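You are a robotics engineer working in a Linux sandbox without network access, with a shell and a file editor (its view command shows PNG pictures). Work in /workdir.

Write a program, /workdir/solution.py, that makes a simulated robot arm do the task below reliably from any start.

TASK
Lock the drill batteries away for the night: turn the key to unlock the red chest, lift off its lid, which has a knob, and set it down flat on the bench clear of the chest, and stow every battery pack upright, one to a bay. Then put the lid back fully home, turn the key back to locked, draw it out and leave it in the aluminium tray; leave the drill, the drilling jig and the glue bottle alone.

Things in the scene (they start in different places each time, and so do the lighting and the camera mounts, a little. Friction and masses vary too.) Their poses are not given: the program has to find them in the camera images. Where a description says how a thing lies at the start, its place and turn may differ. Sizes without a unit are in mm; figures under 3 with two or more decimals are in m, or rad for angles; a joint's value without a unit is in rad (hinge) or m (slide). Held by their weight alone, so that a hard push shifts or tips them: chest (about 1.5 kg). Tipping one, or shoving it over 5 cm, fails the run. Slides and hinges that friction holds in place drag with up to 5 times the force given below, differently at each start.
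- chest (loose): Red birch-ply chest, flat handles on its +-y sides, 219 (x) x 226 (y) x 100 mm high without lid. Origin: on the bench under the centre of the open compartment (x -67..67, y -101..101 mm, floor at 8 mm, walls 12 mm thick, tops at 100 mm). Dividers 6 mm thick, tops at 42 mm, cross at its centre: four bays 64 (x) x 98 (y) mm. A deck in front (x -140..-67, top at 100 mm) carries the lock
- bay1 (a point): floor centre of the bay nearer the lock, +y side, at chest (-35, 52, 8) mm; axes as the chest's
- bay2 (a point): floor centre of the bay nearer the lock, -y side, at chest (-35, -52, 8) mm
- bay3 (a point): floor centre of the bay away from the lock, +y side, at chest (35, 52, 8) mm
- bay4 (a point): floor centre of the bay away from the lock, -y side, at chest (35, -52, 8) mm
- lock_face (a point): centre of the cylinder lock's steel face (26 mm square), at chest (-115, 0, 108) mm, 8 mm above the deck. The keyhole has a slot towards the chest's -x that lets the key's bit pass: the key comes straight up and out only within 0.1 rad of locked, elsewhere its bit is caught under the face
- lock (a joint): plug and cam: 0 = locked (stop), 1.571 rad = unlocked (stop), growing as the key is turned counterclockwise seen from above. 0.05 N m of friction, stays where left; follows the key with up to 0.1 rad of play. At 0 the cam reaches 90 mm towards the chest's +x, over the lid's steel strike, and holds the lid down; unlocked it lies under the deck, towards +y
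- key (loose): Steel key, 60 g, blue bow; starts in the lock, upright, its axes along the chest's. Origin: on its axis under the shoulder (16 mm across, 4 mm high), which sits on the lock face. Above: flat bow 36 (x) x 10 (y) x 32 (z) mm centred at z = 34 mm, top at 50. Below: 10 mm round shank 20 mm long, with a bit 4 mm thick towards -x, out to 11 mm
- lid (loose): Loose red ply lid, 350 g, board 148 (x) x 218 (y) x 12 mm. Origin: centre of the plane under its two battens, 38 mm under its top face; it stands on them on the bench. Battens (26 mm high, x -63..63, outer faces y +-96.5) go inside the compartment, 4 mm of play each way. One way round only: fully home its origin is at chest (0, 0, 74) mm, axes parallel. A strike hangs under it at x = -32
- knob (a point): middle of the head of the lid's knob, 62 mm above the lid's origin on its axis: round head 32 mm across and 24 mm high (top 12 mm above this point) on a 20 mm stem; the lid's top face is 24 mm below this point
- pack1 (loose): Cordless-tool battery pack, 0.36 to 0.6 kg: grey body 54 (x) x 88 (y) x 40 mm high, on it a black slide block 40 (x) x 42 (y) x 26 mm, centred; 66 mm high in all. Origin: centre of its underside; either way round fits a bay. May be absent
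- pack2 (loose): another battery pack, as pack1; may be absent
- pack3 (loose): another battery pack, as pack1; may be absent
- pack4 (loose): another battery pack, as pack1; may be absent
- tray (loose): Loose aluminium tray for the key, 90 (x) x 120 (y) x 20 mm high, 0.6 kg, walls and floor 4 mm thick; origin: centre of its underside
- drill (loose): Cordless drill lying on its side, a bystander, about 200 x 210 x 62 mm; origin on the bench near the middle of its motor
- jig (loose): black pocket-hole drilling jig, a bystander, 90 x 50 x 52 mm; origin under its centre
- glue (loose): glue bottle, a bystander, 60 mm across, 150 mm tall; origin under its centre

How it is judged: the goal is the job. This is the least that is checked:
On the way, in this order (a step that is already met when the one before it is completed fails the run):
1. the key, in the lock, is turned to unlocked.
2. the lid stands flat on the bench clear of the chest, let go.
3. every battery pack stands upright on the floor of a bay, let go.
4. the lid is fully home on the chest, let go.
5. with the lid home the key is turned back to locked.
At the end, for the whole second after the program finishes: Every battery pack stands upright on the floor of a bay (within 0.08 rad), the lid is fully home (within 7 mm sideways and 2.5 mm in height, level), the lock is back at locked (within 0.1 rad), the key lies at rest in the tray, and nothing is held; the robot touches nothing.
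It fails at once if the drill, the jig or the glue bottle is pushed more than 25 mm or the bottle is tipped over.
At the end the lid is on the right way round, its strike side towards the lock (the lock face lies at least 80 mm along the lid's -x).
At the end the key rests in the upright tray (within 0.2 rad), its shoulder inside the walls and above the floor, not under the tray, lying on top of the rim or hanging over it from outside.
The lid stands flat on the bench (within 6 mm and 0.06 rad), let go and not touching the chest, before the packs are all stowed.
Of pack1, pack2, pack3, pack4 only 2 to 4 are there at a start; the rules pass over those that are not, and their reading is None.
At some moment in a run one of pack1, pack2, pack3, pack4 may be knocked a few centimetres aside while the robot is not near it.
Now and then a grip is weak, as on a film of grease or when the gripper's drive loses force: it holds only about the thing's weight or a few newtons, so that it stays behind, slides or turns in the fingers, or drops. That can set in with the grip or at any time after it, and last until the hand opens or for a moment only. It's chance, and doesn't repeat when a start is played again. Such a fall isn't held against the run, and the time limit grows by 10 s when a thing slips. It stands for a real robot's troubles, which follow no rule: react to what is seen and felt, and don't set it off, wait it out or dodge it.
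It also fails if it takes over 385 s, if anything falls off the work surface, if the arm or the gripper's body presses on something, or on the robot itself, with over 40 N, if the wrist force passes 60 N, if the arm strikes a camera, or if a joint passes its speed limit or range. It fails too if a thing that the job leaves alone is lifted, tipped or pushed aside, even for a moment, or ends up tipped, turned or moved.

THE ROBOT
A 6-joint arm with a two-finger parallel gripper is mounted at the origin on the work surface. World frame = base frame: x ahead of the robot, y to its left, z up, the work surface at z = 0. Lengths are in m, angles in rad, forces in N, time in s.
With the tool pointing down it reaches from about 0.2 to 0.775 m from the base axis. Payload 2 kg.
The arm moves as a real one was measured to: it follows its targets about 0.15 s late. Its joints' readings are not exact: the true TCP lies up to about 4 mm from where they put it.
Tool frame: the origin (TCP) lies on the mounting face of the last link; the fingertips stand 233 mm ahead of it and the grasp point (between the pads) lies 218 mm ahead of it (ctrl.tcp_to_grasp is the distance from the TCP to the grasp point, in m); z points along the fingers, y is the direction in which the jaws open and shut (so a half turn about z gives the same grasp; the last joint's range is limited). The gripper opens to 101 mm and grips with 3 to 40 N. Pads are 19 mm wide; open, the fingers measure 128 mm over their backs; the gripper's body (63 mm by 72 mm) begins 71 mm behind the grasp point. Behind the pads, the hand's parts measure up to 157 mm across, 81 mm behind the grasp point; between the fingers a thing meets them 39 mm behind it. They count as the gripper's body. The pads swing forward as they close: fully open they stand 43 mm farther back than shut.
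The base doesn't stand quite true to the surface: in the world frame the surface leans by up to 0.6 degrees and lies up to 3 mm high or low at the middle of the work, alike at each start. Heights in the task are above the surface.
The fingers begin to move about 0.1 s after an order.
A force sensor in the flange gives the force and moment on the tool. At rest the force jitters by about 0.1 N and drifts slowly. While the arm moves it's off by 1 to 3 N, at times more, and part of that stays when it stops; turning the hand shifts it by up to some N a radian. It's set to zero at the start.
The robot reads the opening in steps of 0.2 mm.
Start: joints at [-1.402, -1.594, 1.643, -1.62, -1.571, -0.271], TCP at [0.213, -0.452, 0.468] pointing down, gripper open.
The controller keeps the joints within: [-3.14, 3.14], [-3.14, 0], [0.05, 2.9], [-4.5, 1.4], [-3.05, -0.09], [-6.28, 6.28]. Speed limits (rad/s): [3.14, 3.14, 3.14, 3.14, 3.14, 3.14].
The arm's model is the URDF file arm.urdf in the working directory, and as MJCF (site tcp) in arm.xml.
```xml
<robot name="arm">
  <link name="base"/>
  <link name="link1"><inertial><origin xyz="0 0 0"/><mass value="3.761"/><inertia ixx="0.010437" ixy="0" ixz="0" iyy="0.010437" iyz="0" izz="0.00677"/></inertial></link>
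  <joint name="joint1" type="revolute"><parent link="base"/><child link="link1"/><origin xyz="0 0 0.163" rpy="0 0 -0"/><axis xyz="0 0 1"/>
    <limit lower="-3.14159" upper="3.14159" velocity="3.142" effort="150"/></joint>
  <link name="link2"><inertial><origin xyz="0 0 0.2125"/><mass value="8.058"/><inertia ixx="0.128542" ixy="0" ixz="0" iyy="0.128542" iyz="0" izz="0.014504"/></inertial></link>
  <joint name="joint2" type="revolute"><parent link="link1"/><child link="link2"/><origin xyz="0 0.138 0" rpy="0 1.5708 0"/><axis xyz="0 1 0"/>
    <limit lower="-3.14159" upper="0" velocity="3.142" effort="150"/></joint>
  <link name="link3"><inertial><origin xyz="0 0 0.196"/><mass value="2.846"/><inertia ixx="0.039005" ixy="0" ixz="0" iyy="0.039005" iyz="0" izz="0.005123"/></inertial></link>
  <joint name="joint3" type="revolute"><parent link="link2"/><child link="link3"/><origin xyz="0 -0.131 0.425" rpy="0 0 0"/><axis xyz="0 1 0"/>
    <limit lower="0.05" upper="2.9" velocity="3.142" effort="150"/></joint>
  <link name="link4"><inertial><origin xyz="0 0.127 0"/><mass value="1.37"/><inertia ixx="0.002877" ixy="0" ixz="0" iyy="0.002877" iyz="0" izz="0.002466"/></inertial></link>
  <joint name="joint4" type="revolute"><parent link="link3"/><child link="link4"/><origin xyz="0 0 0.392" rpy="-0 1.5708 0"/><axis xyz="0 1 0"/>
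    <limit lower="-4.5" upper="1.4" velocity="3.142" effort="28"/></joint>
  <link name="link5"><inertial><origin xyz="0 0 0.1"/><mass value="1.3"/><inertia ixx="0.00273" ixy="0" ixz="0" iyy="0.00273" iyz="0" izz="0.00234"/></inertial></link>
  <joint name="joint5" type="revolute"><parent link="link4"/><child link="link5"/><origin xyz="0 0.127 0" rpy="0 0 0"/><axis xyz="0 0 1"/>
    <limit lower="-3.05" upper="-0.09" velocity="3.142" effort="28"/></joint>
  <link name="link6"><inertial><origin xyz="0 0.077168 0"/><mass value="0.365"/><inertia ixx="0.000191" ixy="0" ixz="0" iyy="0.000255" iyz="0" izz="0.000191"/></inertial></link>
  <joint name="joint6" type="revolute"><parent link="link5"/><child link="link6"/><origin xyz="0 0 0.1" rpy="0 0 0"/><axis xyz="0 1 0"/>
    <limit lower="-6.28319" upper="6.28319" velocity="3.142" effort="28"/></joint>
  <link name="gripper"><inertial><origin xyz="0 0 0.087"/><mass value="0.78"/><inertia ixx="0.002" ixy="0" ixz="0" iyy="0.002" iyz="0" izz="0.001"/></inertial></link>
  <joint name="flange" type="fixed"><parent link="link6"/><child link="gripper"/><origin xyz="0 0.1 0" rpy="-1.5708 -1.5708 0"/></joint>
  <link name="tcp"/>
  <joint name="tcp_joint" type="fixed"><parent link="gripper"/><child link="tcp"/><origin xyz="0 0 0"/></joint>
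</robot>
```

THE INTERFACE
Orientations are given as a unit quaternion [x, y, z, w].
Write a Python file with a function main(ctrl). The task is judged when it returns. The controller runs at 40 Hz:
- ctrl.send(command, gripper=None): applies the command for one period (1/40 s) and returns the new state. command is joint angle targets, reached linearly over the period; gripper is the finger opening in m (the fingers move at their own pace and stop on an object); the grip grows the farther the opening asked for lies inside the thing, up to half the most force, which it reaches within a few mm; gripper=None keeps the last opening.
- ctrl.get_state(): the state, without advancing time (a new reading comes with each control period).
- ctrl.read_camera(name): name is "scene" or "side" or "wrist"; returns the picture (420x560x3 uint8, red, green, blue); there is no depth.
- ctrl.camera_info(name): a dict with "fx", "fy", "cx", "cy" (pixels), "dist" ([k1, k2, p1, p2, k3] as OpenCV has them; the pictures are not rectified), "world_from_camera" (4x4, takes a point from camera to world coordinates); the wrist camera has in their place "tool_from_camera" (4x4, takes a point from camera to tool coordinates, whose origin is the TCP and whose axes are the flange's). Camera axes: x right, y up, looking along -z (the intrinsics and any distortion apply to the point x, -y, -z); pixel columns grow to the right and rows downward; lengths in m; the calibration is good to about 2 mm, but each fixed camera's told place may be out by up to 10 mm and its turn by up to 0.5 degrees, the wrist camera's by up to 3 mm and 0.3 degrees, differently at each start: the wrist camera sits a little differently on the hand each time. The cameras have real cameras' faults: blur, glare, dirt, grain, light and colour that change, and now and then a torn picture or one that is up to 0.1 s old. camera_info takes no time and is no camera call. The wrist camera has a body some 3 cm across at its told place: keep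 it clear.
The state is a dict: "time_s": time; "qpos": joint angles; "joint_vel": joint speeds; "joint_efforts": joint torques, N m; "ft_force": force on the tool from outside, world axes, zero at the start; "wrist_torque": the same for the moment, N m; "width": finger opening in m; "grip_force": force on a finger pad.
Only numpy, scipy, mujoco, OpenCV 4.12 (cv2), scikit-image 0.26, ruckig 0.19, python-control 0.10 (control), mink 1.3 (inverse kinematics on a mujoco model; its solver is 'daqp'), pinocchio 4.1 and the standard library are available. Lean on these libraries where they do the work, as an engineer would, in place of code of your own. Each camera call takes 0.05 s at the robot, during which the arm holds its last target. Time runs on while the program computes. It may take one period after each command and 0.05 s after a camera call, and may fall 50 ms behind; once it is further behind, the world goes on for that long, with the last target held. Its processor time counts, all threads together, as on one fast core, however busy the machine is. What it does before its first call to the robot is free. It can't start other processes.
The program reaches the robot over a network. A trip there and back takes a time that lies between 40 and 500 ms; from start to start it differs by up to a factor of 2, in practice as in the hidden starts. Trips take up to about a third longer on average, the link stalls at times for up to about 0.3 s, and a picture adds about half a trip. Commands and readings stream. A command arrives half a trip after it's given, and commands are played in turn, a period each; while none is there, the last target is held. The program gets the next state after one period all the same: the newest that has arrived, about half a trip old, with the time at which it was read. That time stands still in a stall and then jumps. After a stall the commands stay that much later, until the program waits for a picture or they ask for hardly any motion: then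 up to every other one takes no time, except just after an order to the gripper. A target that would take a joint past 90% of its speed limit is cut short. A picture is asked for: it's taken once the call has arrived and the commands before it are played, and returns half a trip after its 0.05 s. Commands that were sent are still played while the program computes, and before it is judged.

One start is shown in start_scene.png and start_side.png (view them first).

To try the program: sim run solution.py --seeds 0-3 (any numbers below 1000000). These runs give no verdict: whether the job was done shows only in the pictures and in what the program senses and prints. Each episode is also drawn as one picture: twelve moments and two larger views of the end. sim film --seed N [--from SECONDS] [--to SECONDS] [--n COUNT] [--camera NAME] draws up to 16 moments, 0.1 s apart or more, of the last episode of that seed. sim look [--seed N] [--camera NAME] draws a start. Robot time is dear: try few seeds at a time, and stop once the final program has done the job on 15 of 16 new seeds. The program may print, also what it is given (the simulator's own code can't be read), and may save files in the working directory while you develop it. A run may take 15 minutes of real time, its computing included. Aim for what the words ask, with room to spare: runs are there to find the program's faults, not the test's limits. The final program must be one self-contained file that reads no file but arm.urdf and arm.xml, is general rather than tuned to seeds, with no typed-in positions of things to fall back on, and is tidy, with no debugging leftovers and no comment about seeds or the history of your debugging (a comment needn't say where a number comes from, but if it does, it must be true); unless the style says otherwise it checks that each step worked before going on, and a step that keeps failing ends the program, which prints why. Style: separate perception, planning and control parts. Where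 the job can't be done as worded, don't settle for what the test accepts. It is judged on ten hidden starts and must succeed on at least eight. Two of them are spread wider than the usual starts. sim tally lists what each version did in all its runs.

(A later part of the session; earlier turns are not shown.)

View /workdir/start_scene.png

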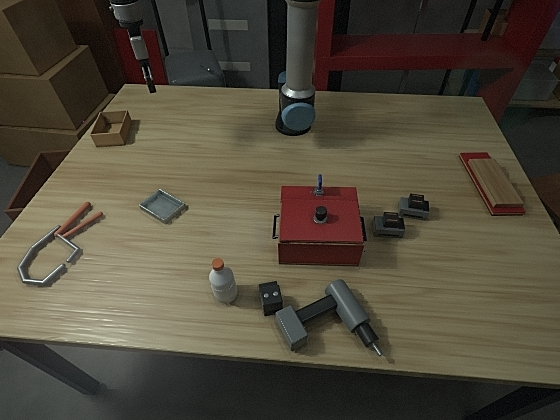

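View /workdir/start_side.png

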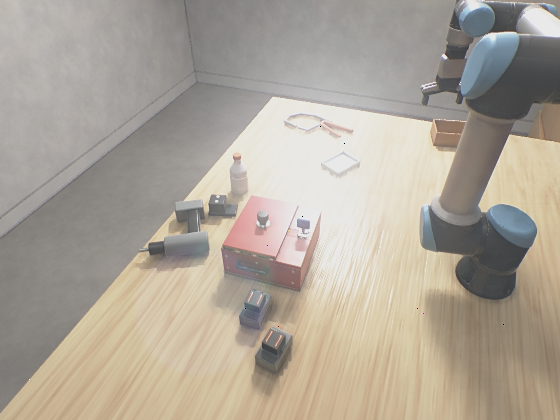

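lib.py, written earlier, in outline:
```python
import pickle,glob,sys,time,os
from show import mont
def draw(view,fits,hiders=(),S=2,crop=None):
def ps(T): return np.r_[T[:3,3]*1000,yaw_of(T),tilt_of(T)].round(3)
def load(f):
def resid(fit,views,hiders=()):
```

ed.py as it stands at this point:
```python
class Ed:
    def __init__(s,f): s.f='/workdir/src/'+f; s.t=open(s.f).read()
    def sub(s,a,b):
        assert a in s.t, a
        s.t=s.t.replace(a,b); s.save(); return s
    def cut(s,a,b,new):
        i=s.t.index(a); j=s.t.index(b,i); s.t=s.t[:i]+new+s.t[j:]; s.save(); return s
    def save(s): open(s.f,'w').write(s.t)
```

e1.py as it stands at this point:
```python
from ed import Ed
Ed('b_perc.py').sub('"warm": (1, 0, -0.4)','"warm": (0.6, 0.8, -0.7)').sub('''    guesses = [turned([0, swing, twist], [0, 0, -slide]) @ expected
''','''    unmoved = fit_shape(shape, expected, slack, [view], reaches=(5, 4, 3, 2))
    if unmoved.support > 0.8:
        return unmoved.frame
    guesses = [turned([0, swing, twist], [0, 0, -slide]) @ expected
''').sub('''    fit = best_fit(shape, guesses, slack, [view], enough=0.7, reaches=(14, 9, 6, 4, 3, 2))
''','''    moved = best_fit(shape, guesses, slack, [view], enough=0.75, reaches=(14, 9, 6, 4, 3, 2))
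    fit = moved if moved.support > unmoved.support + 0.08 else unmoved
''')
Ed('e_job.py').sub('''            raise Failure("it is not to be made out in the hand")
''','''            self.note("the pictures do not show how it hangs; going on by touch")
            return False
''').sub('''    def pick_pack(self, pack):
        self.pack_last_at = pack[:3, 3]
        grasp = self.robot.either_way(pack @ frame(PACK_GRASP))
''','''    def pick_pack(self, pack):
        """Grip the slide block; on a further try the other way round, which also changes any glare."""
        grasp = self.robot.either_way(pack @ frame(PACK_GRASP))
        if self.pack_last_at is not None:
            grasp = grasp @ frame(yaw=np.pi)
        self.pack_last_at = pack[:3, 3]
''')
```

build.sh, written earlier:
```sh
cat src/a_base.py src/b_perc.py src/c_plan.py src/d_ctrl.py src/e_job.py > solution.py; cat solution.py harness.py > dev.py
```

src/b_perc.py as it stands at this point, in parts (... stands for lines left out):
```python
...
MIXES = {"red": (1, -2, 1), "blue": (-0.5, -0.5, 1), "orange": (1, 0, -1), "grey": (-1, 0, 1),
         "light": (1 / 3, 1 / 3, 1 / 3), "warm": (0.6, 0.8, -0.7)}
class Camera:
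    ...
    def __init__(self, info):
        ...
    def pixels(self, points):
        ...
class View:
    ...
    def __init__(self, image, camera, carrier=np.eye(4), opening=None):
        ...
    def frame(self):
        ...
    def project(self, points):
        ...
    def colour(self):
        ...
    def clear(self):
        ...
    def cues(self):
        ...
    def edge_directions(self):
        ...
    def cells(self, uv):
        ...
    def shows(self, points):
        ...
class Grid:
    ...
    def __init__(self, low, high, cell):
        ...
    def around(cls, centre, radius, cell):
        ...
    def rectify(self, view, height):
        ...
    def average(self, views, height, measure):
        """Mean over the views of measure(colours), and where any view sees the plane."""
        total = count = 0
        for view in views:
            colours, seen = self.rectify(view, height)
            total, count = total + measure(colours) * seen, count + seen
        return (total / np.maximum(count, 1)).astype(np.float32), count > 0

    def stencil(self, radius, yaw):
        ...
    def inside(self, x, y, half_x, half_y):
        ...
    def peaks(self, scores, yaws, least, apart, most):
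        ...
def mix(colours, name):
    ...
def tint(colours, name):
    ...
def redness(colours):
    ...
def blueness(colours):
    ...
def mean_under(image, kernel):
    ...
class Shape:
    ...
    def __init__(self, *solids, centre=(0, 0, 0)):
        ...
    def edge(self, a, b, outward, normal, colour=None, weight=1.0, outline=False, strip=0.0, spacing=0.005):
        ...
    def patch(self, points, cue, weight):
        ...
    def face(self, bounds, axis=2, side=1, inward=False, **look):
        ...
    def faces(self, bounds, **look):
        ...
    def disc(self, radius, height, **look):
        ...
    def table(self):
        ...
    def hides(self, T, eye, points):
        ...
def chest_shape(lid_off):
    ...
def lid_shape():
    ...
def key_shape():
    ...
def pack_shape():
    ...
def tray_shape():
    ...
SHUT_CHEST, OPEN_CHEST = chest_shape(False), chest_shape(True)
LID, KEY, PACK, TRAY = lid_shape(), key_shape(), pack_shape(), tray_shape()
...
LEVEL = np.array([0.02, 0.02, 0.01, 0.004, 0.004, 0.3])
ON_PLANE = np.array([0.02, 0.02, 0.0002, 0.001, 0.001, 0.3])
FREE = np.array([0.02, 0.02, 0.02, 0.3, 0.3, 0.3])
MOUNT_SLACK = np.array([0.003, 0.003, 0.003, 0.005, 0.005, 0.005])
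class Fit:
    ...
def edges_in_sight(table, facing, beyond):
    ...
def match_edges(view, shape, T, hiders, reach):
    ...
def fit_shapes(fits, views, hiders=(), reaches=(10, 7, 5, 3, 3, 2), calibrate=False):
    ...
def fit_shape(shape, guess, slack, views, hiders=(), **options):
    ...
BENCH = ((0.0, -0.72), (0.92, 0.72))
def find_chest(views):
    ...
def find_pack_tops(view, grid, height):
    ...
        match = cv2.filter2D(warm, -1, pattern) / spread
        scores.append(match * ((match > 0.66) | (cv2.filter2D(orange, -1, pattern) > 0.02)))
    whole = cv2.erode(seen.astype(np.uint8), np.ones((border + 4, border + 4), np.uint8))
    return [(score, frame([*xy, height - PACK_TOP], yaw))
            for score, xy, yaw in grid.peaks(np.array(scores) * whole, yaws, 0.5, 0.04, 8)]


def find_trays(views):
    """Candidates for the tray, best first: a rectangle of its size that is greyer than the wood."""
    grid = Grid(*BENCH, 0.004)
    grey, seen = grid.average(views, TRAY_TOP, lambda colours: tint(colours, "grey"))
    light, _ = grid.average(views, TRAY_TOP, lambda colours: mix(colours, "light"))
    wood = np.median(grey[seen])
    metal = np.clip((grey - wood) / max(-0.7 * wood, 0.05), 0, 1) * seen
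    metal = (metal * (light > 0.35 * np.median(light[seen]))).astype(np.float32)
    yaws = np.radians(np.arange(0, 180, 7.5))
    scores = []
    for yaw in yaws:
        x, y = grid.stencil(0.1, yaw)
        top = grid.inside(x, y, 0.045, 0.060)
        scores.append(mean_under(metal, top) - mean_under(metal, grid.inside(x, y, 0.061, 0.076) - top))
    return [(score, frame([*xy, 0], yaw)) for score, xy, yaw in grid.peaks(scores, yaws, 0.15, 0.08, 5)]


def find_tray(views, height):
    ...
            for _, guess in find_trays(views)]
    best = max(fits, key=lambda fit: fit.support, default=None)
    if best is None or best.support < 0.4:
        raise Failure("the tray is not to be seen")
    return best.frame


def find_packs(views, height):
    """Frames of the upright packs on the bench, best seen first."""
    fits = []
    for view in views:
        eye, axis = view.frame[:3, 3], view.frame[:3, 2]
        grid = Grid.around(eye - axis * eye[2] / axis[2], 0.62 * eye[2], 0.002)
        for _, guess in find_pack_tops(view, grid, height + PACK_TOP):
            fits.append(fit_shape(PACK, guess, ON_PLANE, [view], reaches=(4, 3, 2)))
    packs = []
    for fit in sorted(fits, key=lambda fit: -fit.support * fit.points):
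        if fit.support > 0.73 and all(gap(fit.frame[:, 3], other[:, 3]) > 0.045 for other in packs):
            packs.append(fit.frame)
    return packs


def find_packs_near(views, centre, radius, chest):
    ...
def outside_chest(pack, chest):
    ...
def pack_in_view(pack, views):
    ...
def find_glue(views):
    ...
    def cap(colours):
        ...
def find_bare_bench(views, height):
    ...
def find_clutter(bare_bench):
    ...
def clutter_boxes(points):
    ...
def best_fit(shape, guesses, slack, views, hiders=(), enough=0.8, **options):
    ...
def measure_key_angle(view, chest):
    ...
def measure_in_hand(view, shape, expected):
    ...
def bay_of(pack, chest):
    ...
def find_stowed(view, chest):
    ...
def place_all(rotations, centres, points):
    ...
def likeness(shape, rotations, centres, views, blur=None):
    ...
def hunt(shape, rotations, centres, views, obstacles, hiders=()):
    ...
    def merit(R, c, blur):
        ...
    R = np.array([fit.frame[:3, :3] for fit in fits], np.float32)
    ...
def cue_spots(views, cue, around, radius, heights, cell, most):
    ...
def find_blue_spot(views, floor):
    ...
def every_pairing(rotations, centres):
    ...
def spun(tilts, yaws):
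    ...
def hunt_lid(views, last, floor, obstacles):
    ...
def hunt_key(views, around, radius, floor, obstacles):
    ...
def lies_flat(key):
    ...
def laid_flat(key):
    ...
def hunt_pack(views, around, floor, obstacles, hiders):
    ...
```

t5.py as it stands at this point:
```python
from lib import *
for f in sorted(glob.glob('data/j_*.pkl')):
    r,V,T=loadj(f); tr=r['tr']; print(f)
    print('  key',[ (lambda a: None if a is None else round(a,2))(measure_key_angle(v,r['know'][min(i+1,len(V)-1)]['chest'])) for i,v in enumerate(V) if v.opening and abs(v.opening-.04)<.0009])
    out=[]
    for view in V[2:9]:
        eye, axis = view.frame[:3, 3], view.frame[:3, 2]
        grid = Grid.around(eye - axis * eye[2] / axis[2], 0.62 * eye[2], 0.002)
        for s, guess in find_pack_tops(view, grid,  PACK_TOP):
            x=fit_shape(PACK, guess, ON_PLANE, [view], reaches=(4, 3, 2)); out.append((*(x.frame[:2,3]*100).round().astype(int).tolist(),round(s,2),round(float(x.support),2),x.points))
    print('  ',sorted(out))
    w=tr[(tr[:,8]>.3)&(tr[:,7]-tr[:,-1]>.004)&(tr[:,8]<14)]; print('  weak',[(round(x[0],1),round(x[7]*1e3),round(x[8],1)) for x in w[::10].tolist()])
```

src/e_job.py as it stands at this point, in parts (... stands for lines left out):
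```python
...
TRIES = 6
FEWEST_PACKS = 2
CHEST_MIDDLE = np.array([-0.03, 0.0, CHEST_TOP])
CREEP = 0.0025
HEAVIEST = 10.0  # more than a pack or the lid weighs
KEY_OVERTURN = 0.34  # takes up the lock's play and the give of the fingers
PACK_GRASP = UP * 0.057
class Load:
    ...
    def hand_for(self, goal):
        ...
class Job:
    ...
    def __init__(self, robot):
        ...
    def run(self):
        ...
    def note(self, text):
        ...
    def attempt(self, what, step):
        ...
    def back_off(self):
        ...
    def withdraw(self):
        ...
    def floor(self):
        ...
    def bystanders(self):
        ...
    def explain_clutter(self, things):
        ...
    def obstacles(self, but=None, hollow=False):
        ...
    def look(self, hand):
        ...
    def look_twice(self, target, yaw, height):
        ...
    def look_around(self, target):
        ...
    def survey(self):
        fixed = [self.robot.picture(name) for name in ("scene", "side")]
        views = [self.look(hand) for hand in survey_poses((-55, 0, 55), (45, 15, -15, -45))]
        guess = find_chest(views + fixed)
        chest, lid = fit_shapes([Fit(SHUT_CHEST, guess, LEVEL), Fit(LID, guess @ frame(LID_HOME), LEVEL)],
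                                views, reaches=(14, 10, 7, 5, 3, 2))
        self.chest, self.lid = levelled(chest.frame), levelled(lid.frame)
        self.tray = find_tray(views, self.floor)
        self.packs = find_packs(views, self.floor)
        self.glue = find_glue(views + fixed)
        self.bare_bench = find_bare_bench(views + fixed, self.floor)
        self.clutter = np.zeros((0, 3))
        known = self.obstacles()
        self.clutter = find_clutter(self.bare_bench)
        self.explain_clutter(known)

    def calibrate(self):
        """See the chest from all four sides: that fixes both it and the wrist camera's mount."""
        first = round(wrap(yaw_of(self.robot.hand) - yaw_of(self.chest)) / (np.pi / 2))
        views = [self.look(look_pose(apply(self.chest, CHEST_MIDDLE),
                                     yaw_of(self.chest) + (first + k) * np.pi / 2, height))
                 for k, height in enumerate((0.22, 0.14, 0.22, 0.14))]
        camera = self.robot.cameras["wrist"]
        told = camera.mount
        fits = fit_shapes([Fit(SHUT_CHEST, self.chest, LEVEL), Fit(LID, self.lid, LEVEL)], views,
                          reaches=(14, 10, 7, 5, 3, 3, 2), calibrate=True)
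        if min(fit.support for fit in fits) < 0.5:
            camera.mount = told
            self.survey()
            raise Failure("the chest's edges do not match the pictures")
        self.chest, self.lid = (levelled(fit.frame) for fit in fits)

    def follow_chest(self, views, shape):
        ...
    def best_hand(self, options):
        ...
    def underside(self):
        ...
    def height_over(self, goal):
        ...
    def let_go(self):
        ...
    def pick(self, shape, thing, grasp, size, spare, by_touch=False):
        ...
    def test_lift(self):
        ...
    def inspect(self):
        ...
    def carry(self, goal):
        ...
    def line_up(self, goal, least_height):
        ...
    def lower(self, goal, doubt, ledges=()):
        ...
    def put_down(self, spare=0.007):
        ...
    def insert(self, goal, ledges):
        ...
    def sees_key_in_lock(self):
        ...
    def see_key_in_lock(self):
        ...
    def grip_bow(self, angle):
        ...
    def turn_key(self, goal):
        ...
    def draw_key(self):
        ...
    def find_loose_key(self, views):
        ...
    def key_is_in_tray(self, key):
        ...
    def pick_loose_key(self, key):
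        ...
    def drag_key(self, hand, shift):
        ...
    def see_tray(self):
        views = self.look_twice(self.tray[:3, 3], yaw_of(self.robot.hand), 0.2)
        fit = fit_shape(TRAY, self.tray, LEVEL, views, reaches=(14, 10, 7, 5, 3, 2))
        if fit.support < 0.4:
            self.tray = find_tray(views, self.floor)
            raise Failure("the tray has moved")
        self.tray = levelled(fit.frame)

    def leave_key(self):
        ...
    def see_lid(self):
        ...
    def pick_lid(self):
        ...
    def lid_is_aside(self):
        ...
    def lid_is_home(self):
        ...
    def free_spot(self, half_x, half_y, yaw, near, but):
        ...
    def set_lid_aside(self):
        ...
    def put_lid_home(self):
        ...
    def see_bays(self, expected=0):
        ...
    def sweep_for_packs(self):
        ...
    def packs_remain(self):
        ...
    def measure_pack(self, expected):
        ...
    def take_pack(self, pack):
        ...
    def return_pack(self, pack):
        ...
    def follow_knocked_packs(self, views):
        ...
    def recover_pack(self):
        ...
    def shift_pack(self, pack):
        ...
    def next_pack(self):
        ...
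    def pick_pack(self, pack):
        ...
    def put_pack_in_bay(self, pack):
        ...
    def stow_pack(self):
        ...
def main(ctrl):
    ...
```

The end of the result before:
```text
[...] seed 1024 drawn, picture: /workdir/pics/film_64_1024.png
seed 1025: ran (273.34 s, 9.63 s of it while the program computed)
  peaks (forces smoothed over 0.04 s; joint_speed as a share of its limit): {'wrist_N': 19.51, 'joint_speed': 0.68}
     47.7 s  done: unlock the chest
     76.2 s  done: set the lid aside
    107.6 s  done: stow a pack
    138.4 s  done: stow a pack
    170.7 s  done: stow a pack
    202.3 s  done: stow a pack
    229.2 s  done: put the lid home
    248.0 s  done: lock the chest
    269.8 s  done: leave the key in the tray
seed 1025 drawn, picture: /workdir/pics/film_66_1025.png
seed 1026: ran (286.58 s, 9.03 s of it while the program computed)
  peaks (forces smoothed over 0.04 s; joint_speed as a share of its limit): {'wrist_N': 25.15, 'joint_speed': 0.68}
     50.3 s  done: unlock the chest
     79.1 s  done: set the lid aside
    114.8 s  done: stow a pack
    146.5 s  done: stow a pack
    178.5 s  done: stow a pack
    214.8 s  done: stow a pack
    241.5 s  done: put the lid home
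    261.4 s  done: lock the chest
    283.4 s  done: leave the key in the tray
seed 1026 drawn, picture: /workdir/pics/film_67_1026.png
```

```bash
cd /workdir && cat > so.txt <<'E'
def run(self):
    try: self.survey()
    except Failure as f: print(f)
    self.robot.picture()
Job.run=run
E
cat dev.py so.txt > so.py; sim run so.py --seeds 1023 | tee so.log; F=$(grep -o 'data/j_[0-9]*.pkl' so.log); cat > t14.py <<E
from lib import *
r,V,T=loadj('$F'); h=r['know'][-1]['chest'][2,3]; vs=V[2:9]
for sc,g in find_trays(vs):
    f=fit_shape(TRAY, raised(g, h), ON_PLANE, vs, reaches=(6, 4, 3, 2)); print(sc,ps(g),f.support,ps(f.frame))
mont([v.image for v in V[:9]],3)
E
python3 t14.py
```

View /workdir/m.png

```text
seed 1023: ran (22.67 s, 1.05 s of it while the program computed)
  peaks (forces smoothed over 0.04 s; joint_speed as a share of its limit): {'wrist_N': 2.71, 'joint_speed': 0.66}
  printed:
    the tray is not to be seen
    data/j_1206517.pkl
seed 1023 drawn, picture: /workdir/pics/film_68_1023.png
1 run
0.5912914276123047 [808.    308.      0.      2.356   0.   ] 0.2152574217599721 [807.811 310.468   1.167   2.341   0.   ]
0.5827288627624512 [560.    356.      0.      2.618   0.   ] 0.20600823404453195 [560.605 358.85    1.163   2.591   0.   ]
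0.5802367925643921 [724.   168.     0.     1.44   0.  ] 0.2187205362062729 [725.933 168.216   1.166   1.422   0.   ]
0.5625042915344238 [456.    488.      0.      0.393   0.   ] 0.2834015693882646 [455.268 487.551   1.157   0.388   0.   ]
0.5440475940704346 [524.    176.      0.      1.178   0.   ] 0.23104907744711542 [523.467 176.671   1.174   1.189   0.   ]
```

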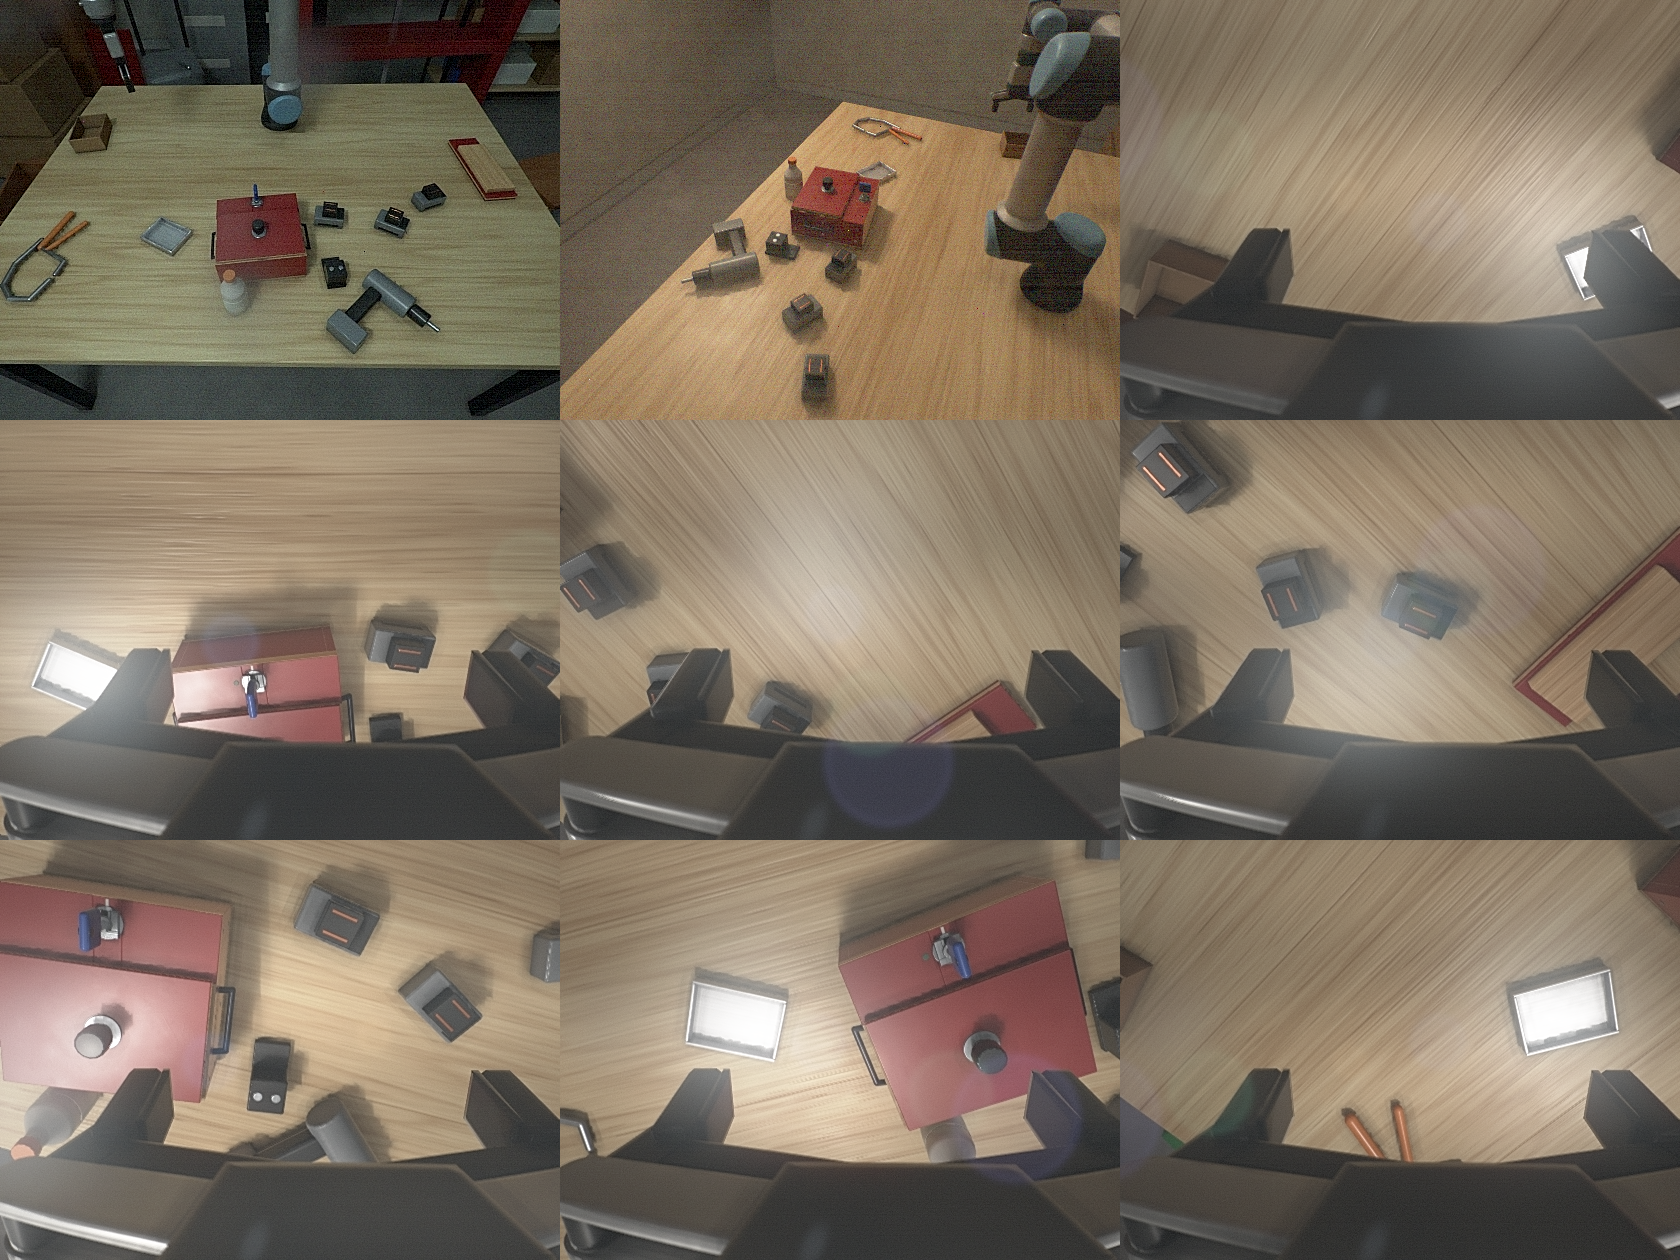

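```bash
cd /workdir && cat > e1.py <<'E'
from ed import Ed
Ed('b_perc.py').sub("grid.peaks(scores, yaws, 0.15, 0.08, 5)","grid.peaks(scores, yaws, 0.1, 0.08, 14)")
E
python3 e1.py; cat > t14.py <<E
from lib import *
for fn in sorted(glob.glob('data/j_*.pkl')):
  r,V,T=loadj(fn); h=r['know'][-1]['chest'][2,3]; vs=V[2:9]; print(fn)
  for cv in (vs,V[:9]):
    t=time.process_time(); out=[]
    for sc,g in find_trays(cv):
        f=fit_shape(TRAY, raised(g, h), ON_PLANE, vs, reaches=(6, 4, 3, 2)); out.append(f'{sc:.2f}/{f.support:.2f}'+('*' if f.support>.4 else ''))
    print('   ',*out,round(time.process_time()-t,1))
E
python3 t14.py
```

```text
data/j_1176111.pkl
    0.78/0.82* 0.63/0.35 0.38/0.24 0.36/0.23 0.29/0.13 0.28/0.08 0.23/0.22 0.22/0.16 0.15/0.22 0.15/0.23 0.15/0.11 0.13/0.26 0.12/0.21 0.12/0.15 1.2
    0.73/0.82* 0.58/0.00 0.53/0.25 0.49/0.20 0.45/0.24 0.42/0.23 0.40/0.00 0.32/0.20 0.31/0.32 0.31/0.12 0.28/0.23 0.25/0.24 0.24/0.03 0.23/0.00 1.0
data/j_1176642.pkl
    0.65/0.86* 0.59/0.22 0.58/0.19 0.55/0.22 0.49/0.24 0.48/0.18 0.32/0.20 0.31/0.18 0.29/0.11 0.19/0.18 0.17/0.21 0.15/0.10 0.15/0.21 0.14/0.24 1.1
    0.58/0.87* 0.57/0.21 0.55/0.24 0.45/0.21 0.43/0.19 0.43/0.00 0.35/0.35 0.31/0.00 0.31/0.22 0.29/0.13 0.25/0.18 0.18/0.23 0.18/0.35 0.14/0.17 1.1
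data/j_1182793.pkl
    0.81/0.88* 0.53/0.33 0.46/0.23 0.38/0.24 0.36/0.25 0.33/0.35 0.30/0.24 0.29/0.26 0.25/0.07 0.22/0.32 0.21/0.27 0.18/0.18 0.16/0.12 0.15/0.26 1.0
    0.80/0.89* 0.50/0.35 0.43/0.23 0.40/0.24 0.40/0.23 0.38/0.23 0.36/0.18 0.33/0.23 0.26/0.16 0.25/0.23 0.23/0.36 0.21/0.00 0.18/0.19 0.16/0.00 1.1
data/j_1184054.pkl
    0.76/0.82* 0.58/0.28 0.55/0.25 0.54/0.37 0.48/0.25 0.44/0.22 0.43/0.32 0.23/0.30 0.20/0.36 0.17/0.21 0.15/0.22 0.11/0.08 0.11/0.26 0.11/0.13 1.0
    0.69/0.82* 0.49/0.27 0.47/0.37 0.47/0.25 0.46/0.30 0.40/0.20 0.35/0.31 0.32/0.30 0.32/0.23 0.29/0.24 0.27/0.19 0.25/0.00 0.24/0.12 0.22/0.15 1.0
data/j_1188327.pkl
    0.77/0.87* 0.63/0.23 0.59/0.24 0.56/0.43* 0.53/0.17 0.43/0.23 0.37/0.18 0.37/0.22 0.37/0.27 0.22/0.15 0.18/0.11 0.15/0.12 0.12/0.07 0.12/0.08 1.1
    0.82/0.87* 0.57/0.29 0.57/0.16 0.57/0.15 0.52/0.32 0.50/0.25 0.48/0.27 0.45/0.19 0.44/0.22 0.40/0.20 0.38/0.00 0.37/0.00 0.35/0.00 0.30/0.16 1.0
data/j_1192016.pkl
    0.76/0.82* 0.56/0.18 0.44/0.25 0.44/0.16 0.38/0.23 0.28/0.17 0.23/0.11 0.19/0.21 0.18/0.09 0.16/0.29 0.14/0.24 0.14/0.08 0.12/0.17 0.9
    0.64/0.82* 0.62/0.00 0.52/0.20 0.42/0.29 0.41/0.27 0.37/0.22 0.33/0.11 0.27/0.18 0.22/0.13 0.17/0.14 0.16/0.17 0.16/0.00 0.16/0.20 0.15/0.31 1.0
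data/j_1201661.pkl
    0.78/0.85* 0.56/0.06 0.54/0.19 0.48/0.21 0.44/0.29 0.42/0.19 0.35/0.14 0.32/0.17 0.31/0.27 0.20/0.19 0.18/0.13 0.16/0.08 0.15/0.26 0.14/0.15 1.1
    0.73/0.85* 0.65/0.00 0.55/0.23 0.51/0.27 0.43/0.21 0.42/0.19 0.39/0.09 0.36/0.00 0.35/0.27 0.31/0.29 0.30/0.22 0.29/0.18 0.28/0.26 0.25/0.00 0.9
data/j_1202431.pkl
    0.83/0.61* 0.61/0.01 0.55/0.22 0.54/0.17 0.49/0.11 0.47/0.06 0.45/0.02 0.43/0.13 0.37/0.01 0.35/0.22 0.32/0.09 0.31/0.09 0.30/0.24 0.30/0.08 0.9
    0.77/0.62* 0.58/0.16 0.50/0.20 0.38/0.03 0.37/0.25 0.37/0.00 0.35/0.03 0.31/0.08 0.28/0.11 0.27/0.28 0.27/0.12 0.26/0.25 0.25/0.21 0.23/0.05 1.0
data/j_1204170.pkl
    0.82/0.84* 0.58/0.21 0.54/0.31 0.52/0.20 0.47/0.21 0.42/0.17 0.35/0.24 0.23/0.17 0.22/0.17 0.15/0.13 0.15/0.08 0.14/0.11 0.13/0.13 0.12/0.14 1.0
    0.69/0.84* 0.58/0.24 0.53/0.23 0.52/0.17 0.51/0.14 0.46/0.29 0.39/0.19 0.34/0.12 0.32/0.18 0.31/0.08 0.30/0.00 0.27/0.00 0.23/0.10 0.22/0.00 1.0
data/j_1205408.pkl
    0.70/0.86* 0.63/0.32 0.54/0.25 0.53/0.24 0.48/0.30 0.45/0.24 0.39/0.23 0.37/0.05 0.31/0.19 0.15/0.17 0.14/0.06 0.14/0.10 0.12/0.15 0.12/0.32 1.2
    0.77/0.87* 0.50/0.26 0.50/0.21 0.47/0.21 0.45/0.18 0.35/0.20 0.34/0.18 0.32/0.09 0.28/0.00 0.27/0.32 0.24/0.17 0.24/0.00 0.20/0.16 0.17/0.16 0.9
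data/j_1206517.pkl
    0.59/0.22 0.58/0.21 0.58/0.22 0.56/0.28 0.54/0.23 0.50/0.30 0.32/0.27 0.30/0.06 0.26/0.09 0.22/0.01 0.20/0.14 0.19/0.14 0.19/0.03 0.18/0.11 1.1
    0.61/0.00 0.58/0.22 0.54/0.14 0.53/0.20 0.51/0.22 0.49/0.24 0.47/0.17 0.46/0.55* 0.36/0.15 0.29/0.05 0.29/0.13 0.25/0.25 0.22/0.36 0.21/0.11 1.0
data/j_1208982.pkl
    0.86/0.95* 0.61/0.25 0.51/0.25 0.50/0.29 0.46/0.22 0.45/0.21 0.42/0.17 0.31/0.17 0.29/0.27 0.24/0.09 0.24/0.18 0.19/0.14 0.19/0.16 0.15/0.14 1.3
    0.83/0.95* 0.53/0.31 0.48/0.24 0.45/0.22 0.44/0.21 0.35/0.25 0.34/0.17 0.31/0.12 0.30/0.17 0.28/0.16 0.26/0.17 0.25/0.00 0.24/0.12 0.21/0.04 1.2
data/j_1214099.pkl
    0.86/0.80* 0.50/0.25 0.40/0.18 0.35/0.25 0.31/0.23 0.26/0.34 0.25/0.18 0.25/0.42* 0.12/0.25 0.11/0.28 1.0
    0.83/0.80* 0.58/0.28 0.54/0.22 0.34/0.17 0.30/0.03 0.24/0.27 0.24/0.26 0.23/0.20 0.21/0.00 0.21/0.34 0.20/0.00 0.19/0.00 0.19/0.16 0.17/0.24 0.9
```

```bash
cd /workdir && cat > t15.py <<E
from lib import *
r,V,T=loadj('data/j_1206517.pkl'); h=r['know'][-1]['chest'][2,3]; vs=V[2:9]
g=find_trays(V[:9])[7][1]; print(ps(g)); print([ps(x[1])[:4].tolist() for x in find_trays(vs)])
f=fit_shape(TRAY, raised(g, h), ON_PLANE, vs, reaches=(6, 4, 3, 2)); print(ps(f.frame)); I=[]
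for v in (vs[5],vs[6]):
    c=v.project(f.frame[:3,3])[0]*4; I.append(cv2.getRectSubPix(draw(v,[f],S=4),(600,500),tuple(c)))
grid = Grid(*BENCH, 0.004); grey, seen = grid.average(vs, TRAY_TOP, lambda colours: tint(colours, "grey")); wood=np.median(grey[seen]); print(wood)
m=np.clip((grey - wood) / max(-0.7 * wood, 0.05), 0, 1) * seen
I.append(cv2.resize(np.dstack([(m.T*255).astype(np.uint8)]*3),(600,500)))
mont(I,3)
E
python3 t15.py
```

View /workdir/m.png

```text
[ 612.    -320.       0.       2.749    0.   ]
[[808.0, 308.0, 0.0, 2.356], [560.0, 356.0, 0.0, 2.618], [724.0, 168.0, 0.0, 1.44], [456.0, 488.0, 0.0, 0.393], [524.0, 176.0, 0.0, 1.178], [868.0, -112.0, 0.0, 0.131], [604.0, -296.0, 0.0, 1.047], [664.0, 484.0, 0.0, 2.225], [736.0, -40.0, 0.0, 0.393], [580.0, 568.0, 0.0, 2.094], [500.0, -100.0, 0.0, 0.262], [612.0, -52.0, 0.0, 1.833], [216.0, 356.0, 0.0, 0.785], [568.0, -368.0, 0.0, 1.178]]
[ 603.195 -315.755    1.121    2.645    0.   ]
-0.26782733
```

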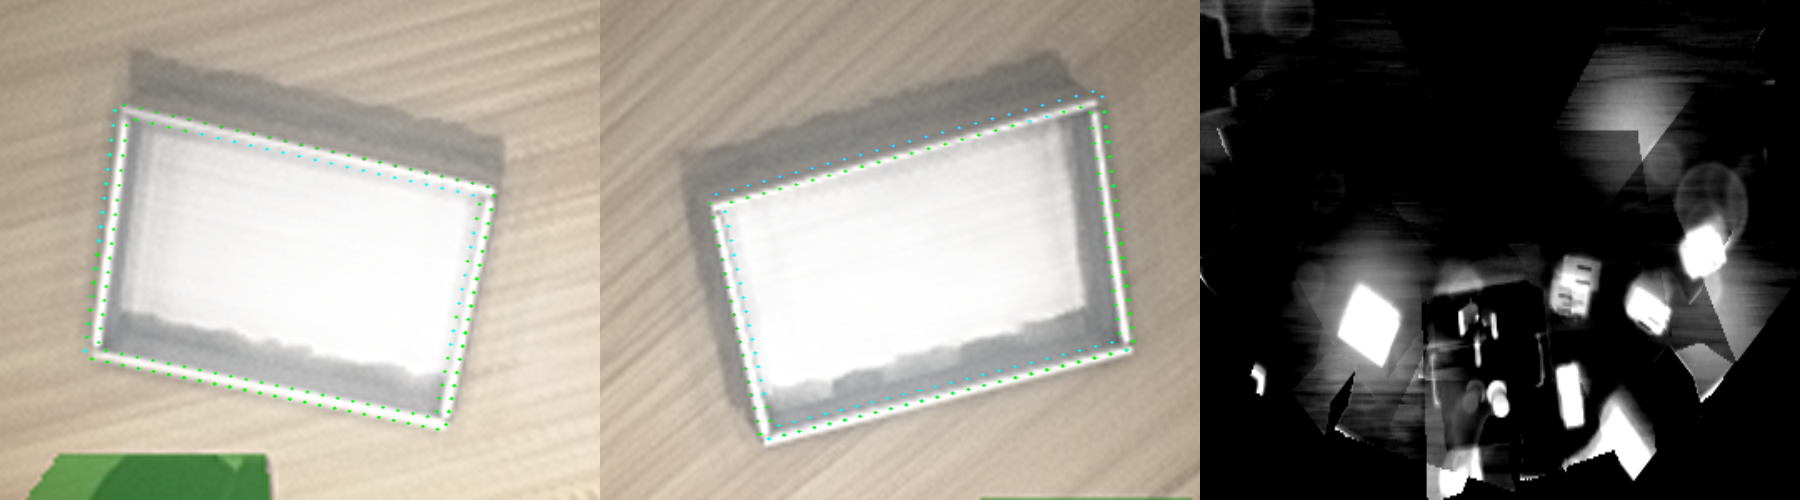

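```bash
cd /workdir && cat > e1.py <<'E'
from ed import Ed
Ed('b_perc.py').cut('def find_trays','def find_packs(','''def edge_field(colours):
    """Edge strength (0 to 1) as a complex number whose angle is twice that of the edge's normal."""
    gx, gy = (cv2.Sobel(np.sqrt(mix(colours, "light") + 4), -1, *order) / 8 for order in ((1, 0), (0, 1)))
    return (gx + 1j * gy) ** 2 / (gx * gx + gy * gy + 0.05)


def find_trays(views, height):
    """(score, frame) of candidates for the tray: four edges like its rim round a patch greyer than wood."""
    grid = Grid(*BENCH, 0.0025)
    edges, _ = grid.average(views, height + TRAY_TOP, edge_field)
    grey, seen = grid.average(views, height + TRAY_TOP, lambda colours: tint(colours, "grey"))
    wood = np.median(grey[seen])
    metal = cv2.blur(np.clip((grey - wood) / max(-0.7 * wood, 0.05), 0, 1) * seen, (28, 28))
    yaws = np.radians(np.arange(0, 180, 6))
    scores = []
    for yaw in yaws:
        x, y = grid.stencil(0.08, yaw)
        sides = grid.inside(np.abs(x) - 0.043, y, 0.004, 0.054)
        ends = grid.inside(x, np.abs(y) - 0.058, 0.039, 0.004)
        along = np.float32((edges * np.complex64(np.exp(-2j * yaw))).real)
        scores.append(np.minimum(mean_under(along, sides), -mean_under(along, ends)) * (0.3 + 0.7 * metal))
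    return [(score, frame([*xy, height], yaw)) for score, xy, yaw in grid.peaks(scores, yaws, 0.05, 0.04, 5)]


def find_tray(views, height):
    fits = [(score, fit_shape(TRAY, guess, ON_PLANE, views, reaches=(6, 4, 3, 2)))
            for score, guess in find_trays(views, height)]
    _, best = max(fits, key=lambda pair: pair[0] + pair[1].support, default=(0, None))
    if best is None or best.support < 0.35:
        raise Failure("the tray is not to be seen")
    return best.frame


''').sub("return (total / np.maximum(count, 1)).astype(np.float32), count > 0","return total / np.maximum(count, 1).astype(np.float32), count > 0")
E
python3 e1.py; cat > t14.py <<E
from lib import *
for fn in sorted(glob.glob('data/j_*.pkl')):
    r,V,T=loadj(fn); k=r['know'][-1]; h=k['chest'][2,3]
    told=Camera(r['info']['wrist']); vs=[View(v.image,told,v.carrier,v.opening) for v in V[2:9]]
    h=r['know'][9]['chest'][2,3]
    t=time.process_time(); out=[]
    for sc,g in find_trays(vs,h):
        f=fit_shape(TRAY, g, ON_PLANE, vs, reaches=(6, 4, 3, 2)); out.append(f'{sc:.2f}/{f.support:.2f}'+('*' if k['tray'] is not None and gap(f.frame[:,3],k['tray'][:,3])<.015 else ''))
    print(fn,*out,round(time.process_time()-t,1),ps(find_tray(vs,h)))
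E
python3 t14.py
```

```text
data/j_1176111.pkl 0.74/0.86* 0.18/0.31 0.18/0.24 0.18/0.18 0.16/0.30 2.2 [ 579.661 -387.829    2.864    2.927    0.   ]
data/j_1176642.pkl 0.70/0.74* 0.25/0.34 0.25/0.34 0.22/0.36 0.22/0.23 1.8 [ 533.464 -325.436    2.184   -0.029    0.   ]
data/j_1182793.pkl 0.71/0.80* 0.20/0.38 0.18/0.36 0.18/0.33 0.18/0.26 2.0 [ 615.833 -286.875    2.877    3.028    0.   ]
data/j_1184054.pkl 0.55/0.82* 0.36/0.34 0.27/0.28 0.23/0.37 0.16/0.46 2.4 [ 597.279 -245.92    -0.602   -0.036    0.   ]
data/j_1188327.pkl 0.55/0.74* 0.28/0.33 0.25/0.30 0.23/0.29 0.23/0.22 2.1 [ 523.75  -311.857    2.262    0.008    0.   ]
data/j_1192016.pkl 0.74/0.82* 0.30/0.30 0.26/0.27 0.21/0.39 0.20/0.46 1.9 [ 527.775 -346.517    0.485    2.799    0.   ]
data/j_1201661.pkl 0.67/0.88* 0.27/0.34 0.24/0.31 0.19/0.21 0.17/0.28 2.1 [ 679.52  -211.151   -0.102    0.69     0.   ]
data/j_1202431.pkl 0.57/0.55* 0.30/0.23 0.28/0.21 0.19/0.22 0.19/0.32 2.4 [ 666.114 -237.103    0.188    0.12     0.   ]
data/j_1204170.pkl 0.70/0.87* 0.26/0.31 0.20/0.27 0.19/0.25 0.12/0.21 2.2 [ 532.764 -403.124   -1.347    2.746    0.   ]
data/j_1205408.pkl 0.55/0.81* 0.25/0.33 0.22/0.39 0.19/0.35 0.19/0.30 2.1 [ 621.08  -282.054   -5.181   -0.047    0.   ]
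data/j_1206517.pkl 0.66/0.54 0.23/0.27 0.20/0.17 0.17/0.21 0.17/0.21 2.2 [ 602.972 -315.495    1.121    2.643    0.   ]
data/j_1208982.pkl 0.71/0.84* 0.29/0.27 0.26/0.26 0.26/0.25 0.21/0.44 2.4 [ 573.173 -415.019   -5.285   -0.02     0.   ]
data/j_1214099.pkl 0.74/0.67* 0.19/0.29 0.14/0.25 0.13/0.28 0.13/0.44 2.4 [ 500.019 -354.257    1.365    0.008    0.   ]
```

```bash
cd /workdir && cat > e1.py <<'E'
from ed import Ed
Ed('b_perc.py').sub('''    _, best = max(fits, key=lambda pair: pair[0] + pair[1].support, default=(0, None))
    if best is None or best.support < 0.35:
        raise Failure("the tray is not to be seen")
    return best.frame
''','''    likely = [(score + fit.support, fit.frame) for score, fit in fits if score + fit.support > 0.85]
    if not likely:
        raise Failure("the tray is not to be seen")
    return max(likely, key=lambda pair: pair[0])[1]
''')
Ed('e_job.py').sub('''        if fit.support < 0.4:
            self.tray = find_tray(views, self.floor)
            raise Failure("the tray has moved")
        self.tray = levelled(fit.frame)
''','''        self.tray = levelled(fit.frame) if fit.support > 0.45 else find_tray(views, self.floor)
''').sub('''        self.packs = find_packs(views, self.floor)
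''','''        self.packs = [pack for pack in find_packs(views, self.floor) if outside_chest(pack, self.chest)]
''')
E
python3 e1.py; sh build.sh; cat > so.txt <<'E'
def run(self):
    fs=fit_shapes; pk=Grid.peaks
    def f2(fits,*a,**k):
        r=fs(fits,*a,**k)
        if len(fits)==2: print(' chest/lid support',[round(f.support,2) for f in r])
        return r
    def p2(g,sc,y,least,apart,most):
        r=pk(g,sc,y,least,apart,most)
        if most!=8: print(' peaks',least,[round(x[0],2) for x in r[:2]])
        return r
    globals()['fit_shapes']=f2; Grid.peaks=p2
    self.survey(); self.calibrate()
    sp=self.free_spot(76, 109, yaw_of(self.chest), lid_side(self.chest, self.packs), LID)
    print(' packs',len(self.packs),'spot',apply(inverse(self.chest),sp[:3,3])[:2],'clutter',len(self.clutter),'glue',self.glue is not None)
    self.robot.picture()
Job.run=run
E
cat dev.py so.txt > so.py; (sim run dev.py --seeds 1023 > d_1023.log 2>&1 &  sim run so.py --seeds 2000-2003 > s1.log 2>&1 & sim run so.py --seeds 2004-2007 > s2.log 2>&1 & sim run so.py --seeds 2008-2011 > s3.log 2>&1 & wait); cat d_1023.log; cat s1.log s2.log s3.log | grep -v "peaks (\|printed\|drawn"
```

```text
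seed 1023: ran (279.45 s, 11.41 s of it while the program computed)
  peaks (forces smoothed over 0.04 s; joint_speed as a share of its limit): {'wrist_N': 17.98, 'joint_speed': 0.69}
  printed:
     19.4 s  done: survey the bench
     34.2 s  done: measure the chest
     47.5 s  done: unlock the chest
     77.2 s  done: set the lid aside
     79.7 s  done: look into the chest
     79.7 s  done: count the packs
    113.6 s  done: stow a pack
    113.6 s  done: count the packs
    144.1 s  done: stow a pack
    159.4 s  done: count the packs
    194.2 s  done: stow a pack
    208.1 s  done: count the packs
    237.0 s  done: put the lid home
    241.3 s  done: measure the tray
    255.3 s  done: lock the chest
    276.2 s  done: leave the key in the tray
    data/j_1206517.pkl
seed 1023 drawn, picture: /workdir/pics/film_69_1023.png
1 run
seed 2000: ran (34.57 s, 3.57 s of it while the program computed)
     peaks 0.45 [1.01]
     chest/lid support [np.float64(0.83), np.float64(0.97)]
     peaks 0.05 [0.57, 0.27]
     peaks 0.08 [0.35]
     chest/lid support [np.float64(0.87), np.float64(0.81)]
     packs 3 spot [-0.3245 -0.3097] clutter 890 glue True
    data/j_1197782.pkl
seed 2001: ran (33.44 s, 4.11 s of it while the program computed)
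     peaks 0.45 [0.94]
     chest/lid support [np.float64(0.76), np.float64(0.85)]
     peaks 0.05 [0.71, 0.24]
     peaks 0.08 [0.59]
     chest/lid support [np.float64(0.98), np.float64(0.96)]
     packs 2 spot [-0.2583 -0.2912] clutter 560 glue True
    data/j_1212906.pkl
seed 2002: ran (35.09 s, 3.82 s of it while the program computed)
     peaks 0.45 [0.95]
     chest/lid support [np.float64(0.74), np.float64(0.9)]
     peaks 0.05 [0.75, 0.3]
     peaks 0.08 [0.33]
     chest/lid support [np.float64(0.98), np.float64(0.92)]
     packs 3 spot [-0.2036 -0.3142] clutter 880 glue True
    data/j_1199635.pkl
seed 2003: ran (35.54 s, 5.37 s of it while the program computed)
     peaks 0.45 [1.02]
     chest/lid support [np.float64(0.82), np.float64(0.82)]
     peaks 0.05 [0.75, 0.29]
     peaks 0.08 [0.43]
     chest/lid support [np.float64(0.98), np.float64(0.89)]
     packs 3 spot [-0.2383 -0.2986] clutter 851 glue True
    data/j_1193526.pkl
4 run
seed 2004: ran (33.93 s, 4.06 s of it while the program computed)
     peaks 0.45 [1.0]
     chest/lid support [np.float64(0.97), np.float64(0.99)]
     peaks 0.05 [0.56, 0.32]
     peaks 0.08 [0.52]
     chest/lid support [np.float64(0.93), np.float64(0.87)]
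     packs 4 spot [-0.356 -0.367] clutter 1452 glue True
    data/j_1178445.pkl
seed 2005: ran (34.73 s, 3.88 s of it while the program computed)
     peaks 0.45 [0.94]
     chest/lid support [np.float64(0.85), np.float64(0.95)]
     peaks 0.05 [0.77, 0.29]
     peaks 0.08 [0.18]
     chest/lid support [np.float64(0.98), np.float64(0.88)]
     packs 2 spot [-0.329  -0.2918] clutter 948 glue True
    data/j_1203759.pkl
seed 2006: ran (39.4 s, 4.51 s of it while the program computed)
     peaks 0.45 [1.06]
     chest/lid support [np.float64(0.67), np.float64(0.84)]
     peaks 0.05 [0.7, 0.27]
     peaks 0.08 [0.48]
     chest/lid support [np.float64(0.98), np.float64(0.85)]
     packs 3 spot [-0.1756 -0.321 ] clutter 1120 glue True
    data/j_1215592.pkl
seed 2007: ran (40.1 s, 4.21 s of it while the program computed)
     peaks 0.45 [0.88]
     chest/lid support [np.float64(0.65), np.float64(0.72)]
     peaks 0.05 [0.71, 0.23]
     peaks 0.08 [0.12]
     chest/lid support [np.float64(0.88), np.float64(0.75)]
     packs 2 spot [-0.274  -0.2932] clutter 851 glue True
    data/j_1184869.pkl
4 run
seed 2008: ran (32.46 s, 3.77 s of it while the program computed)
     peaks 0.45 [1.02]
     chest/lid support [np.float64(0.76), np.float64(0.83)]
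     peaks 0.05 [0.58, 0.25]
     peaks 0.08 [0.66]
     chest/lid support [np.float64(0.92), np.float64(0.81)]
     packs 5 spot [-0.1375 -0.319 ] clutter 1036 glue True
    data/j_1219572.pkl
seed 2009: ran (38.09 s, 3.4 s of it while the program computed)
     peaks 0.45 [0.93]
     chest/lid support [np.float64(0.6), np.float64(0.65)]
     peaks 0.05 [0.71, 0.2]
     peaks 0.08 [0.16]
     chest/lid support [np.float64(0.98), np.float64(0.94)]
     packs 2 spot [-0.2578 -0.2962] clutter 629 glue True
    data/j_1193451.pkl
seed 2010: ran (31.56 s, 3.62 s of it while the program computed)
     peaks 0.45 [1.05]
     chest/lid support [np.float64(0.72), np.float64(0.96)]
     peaks 0.05 [0.64, 0.27]
     peaks 0.08 [0.66]
     chest/lid support [np.float64(0.98), np.float64(0.82)]
     packs 2 spot [-0.2078 -0.299 ] clutter 1077 glue True
    data/j_1204460.pkl
seed 2011: ran (36.18 s, 4.45 s of it while the program computed)
     peaks 0.45 [0.97]
     chest/lid support [np.float64(0.83), np.float64(0.93)]
     peaks 0.05 [0.59, 0.2]
     peaks 0.08 [0.29]
     chest/lid support [np.float64(0.97), np.float64(0.85)]
     packs 3 spot [-0.1364 -0.3047] clutter 874 glue True
    data/j_1213925.pkl
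4 run
```

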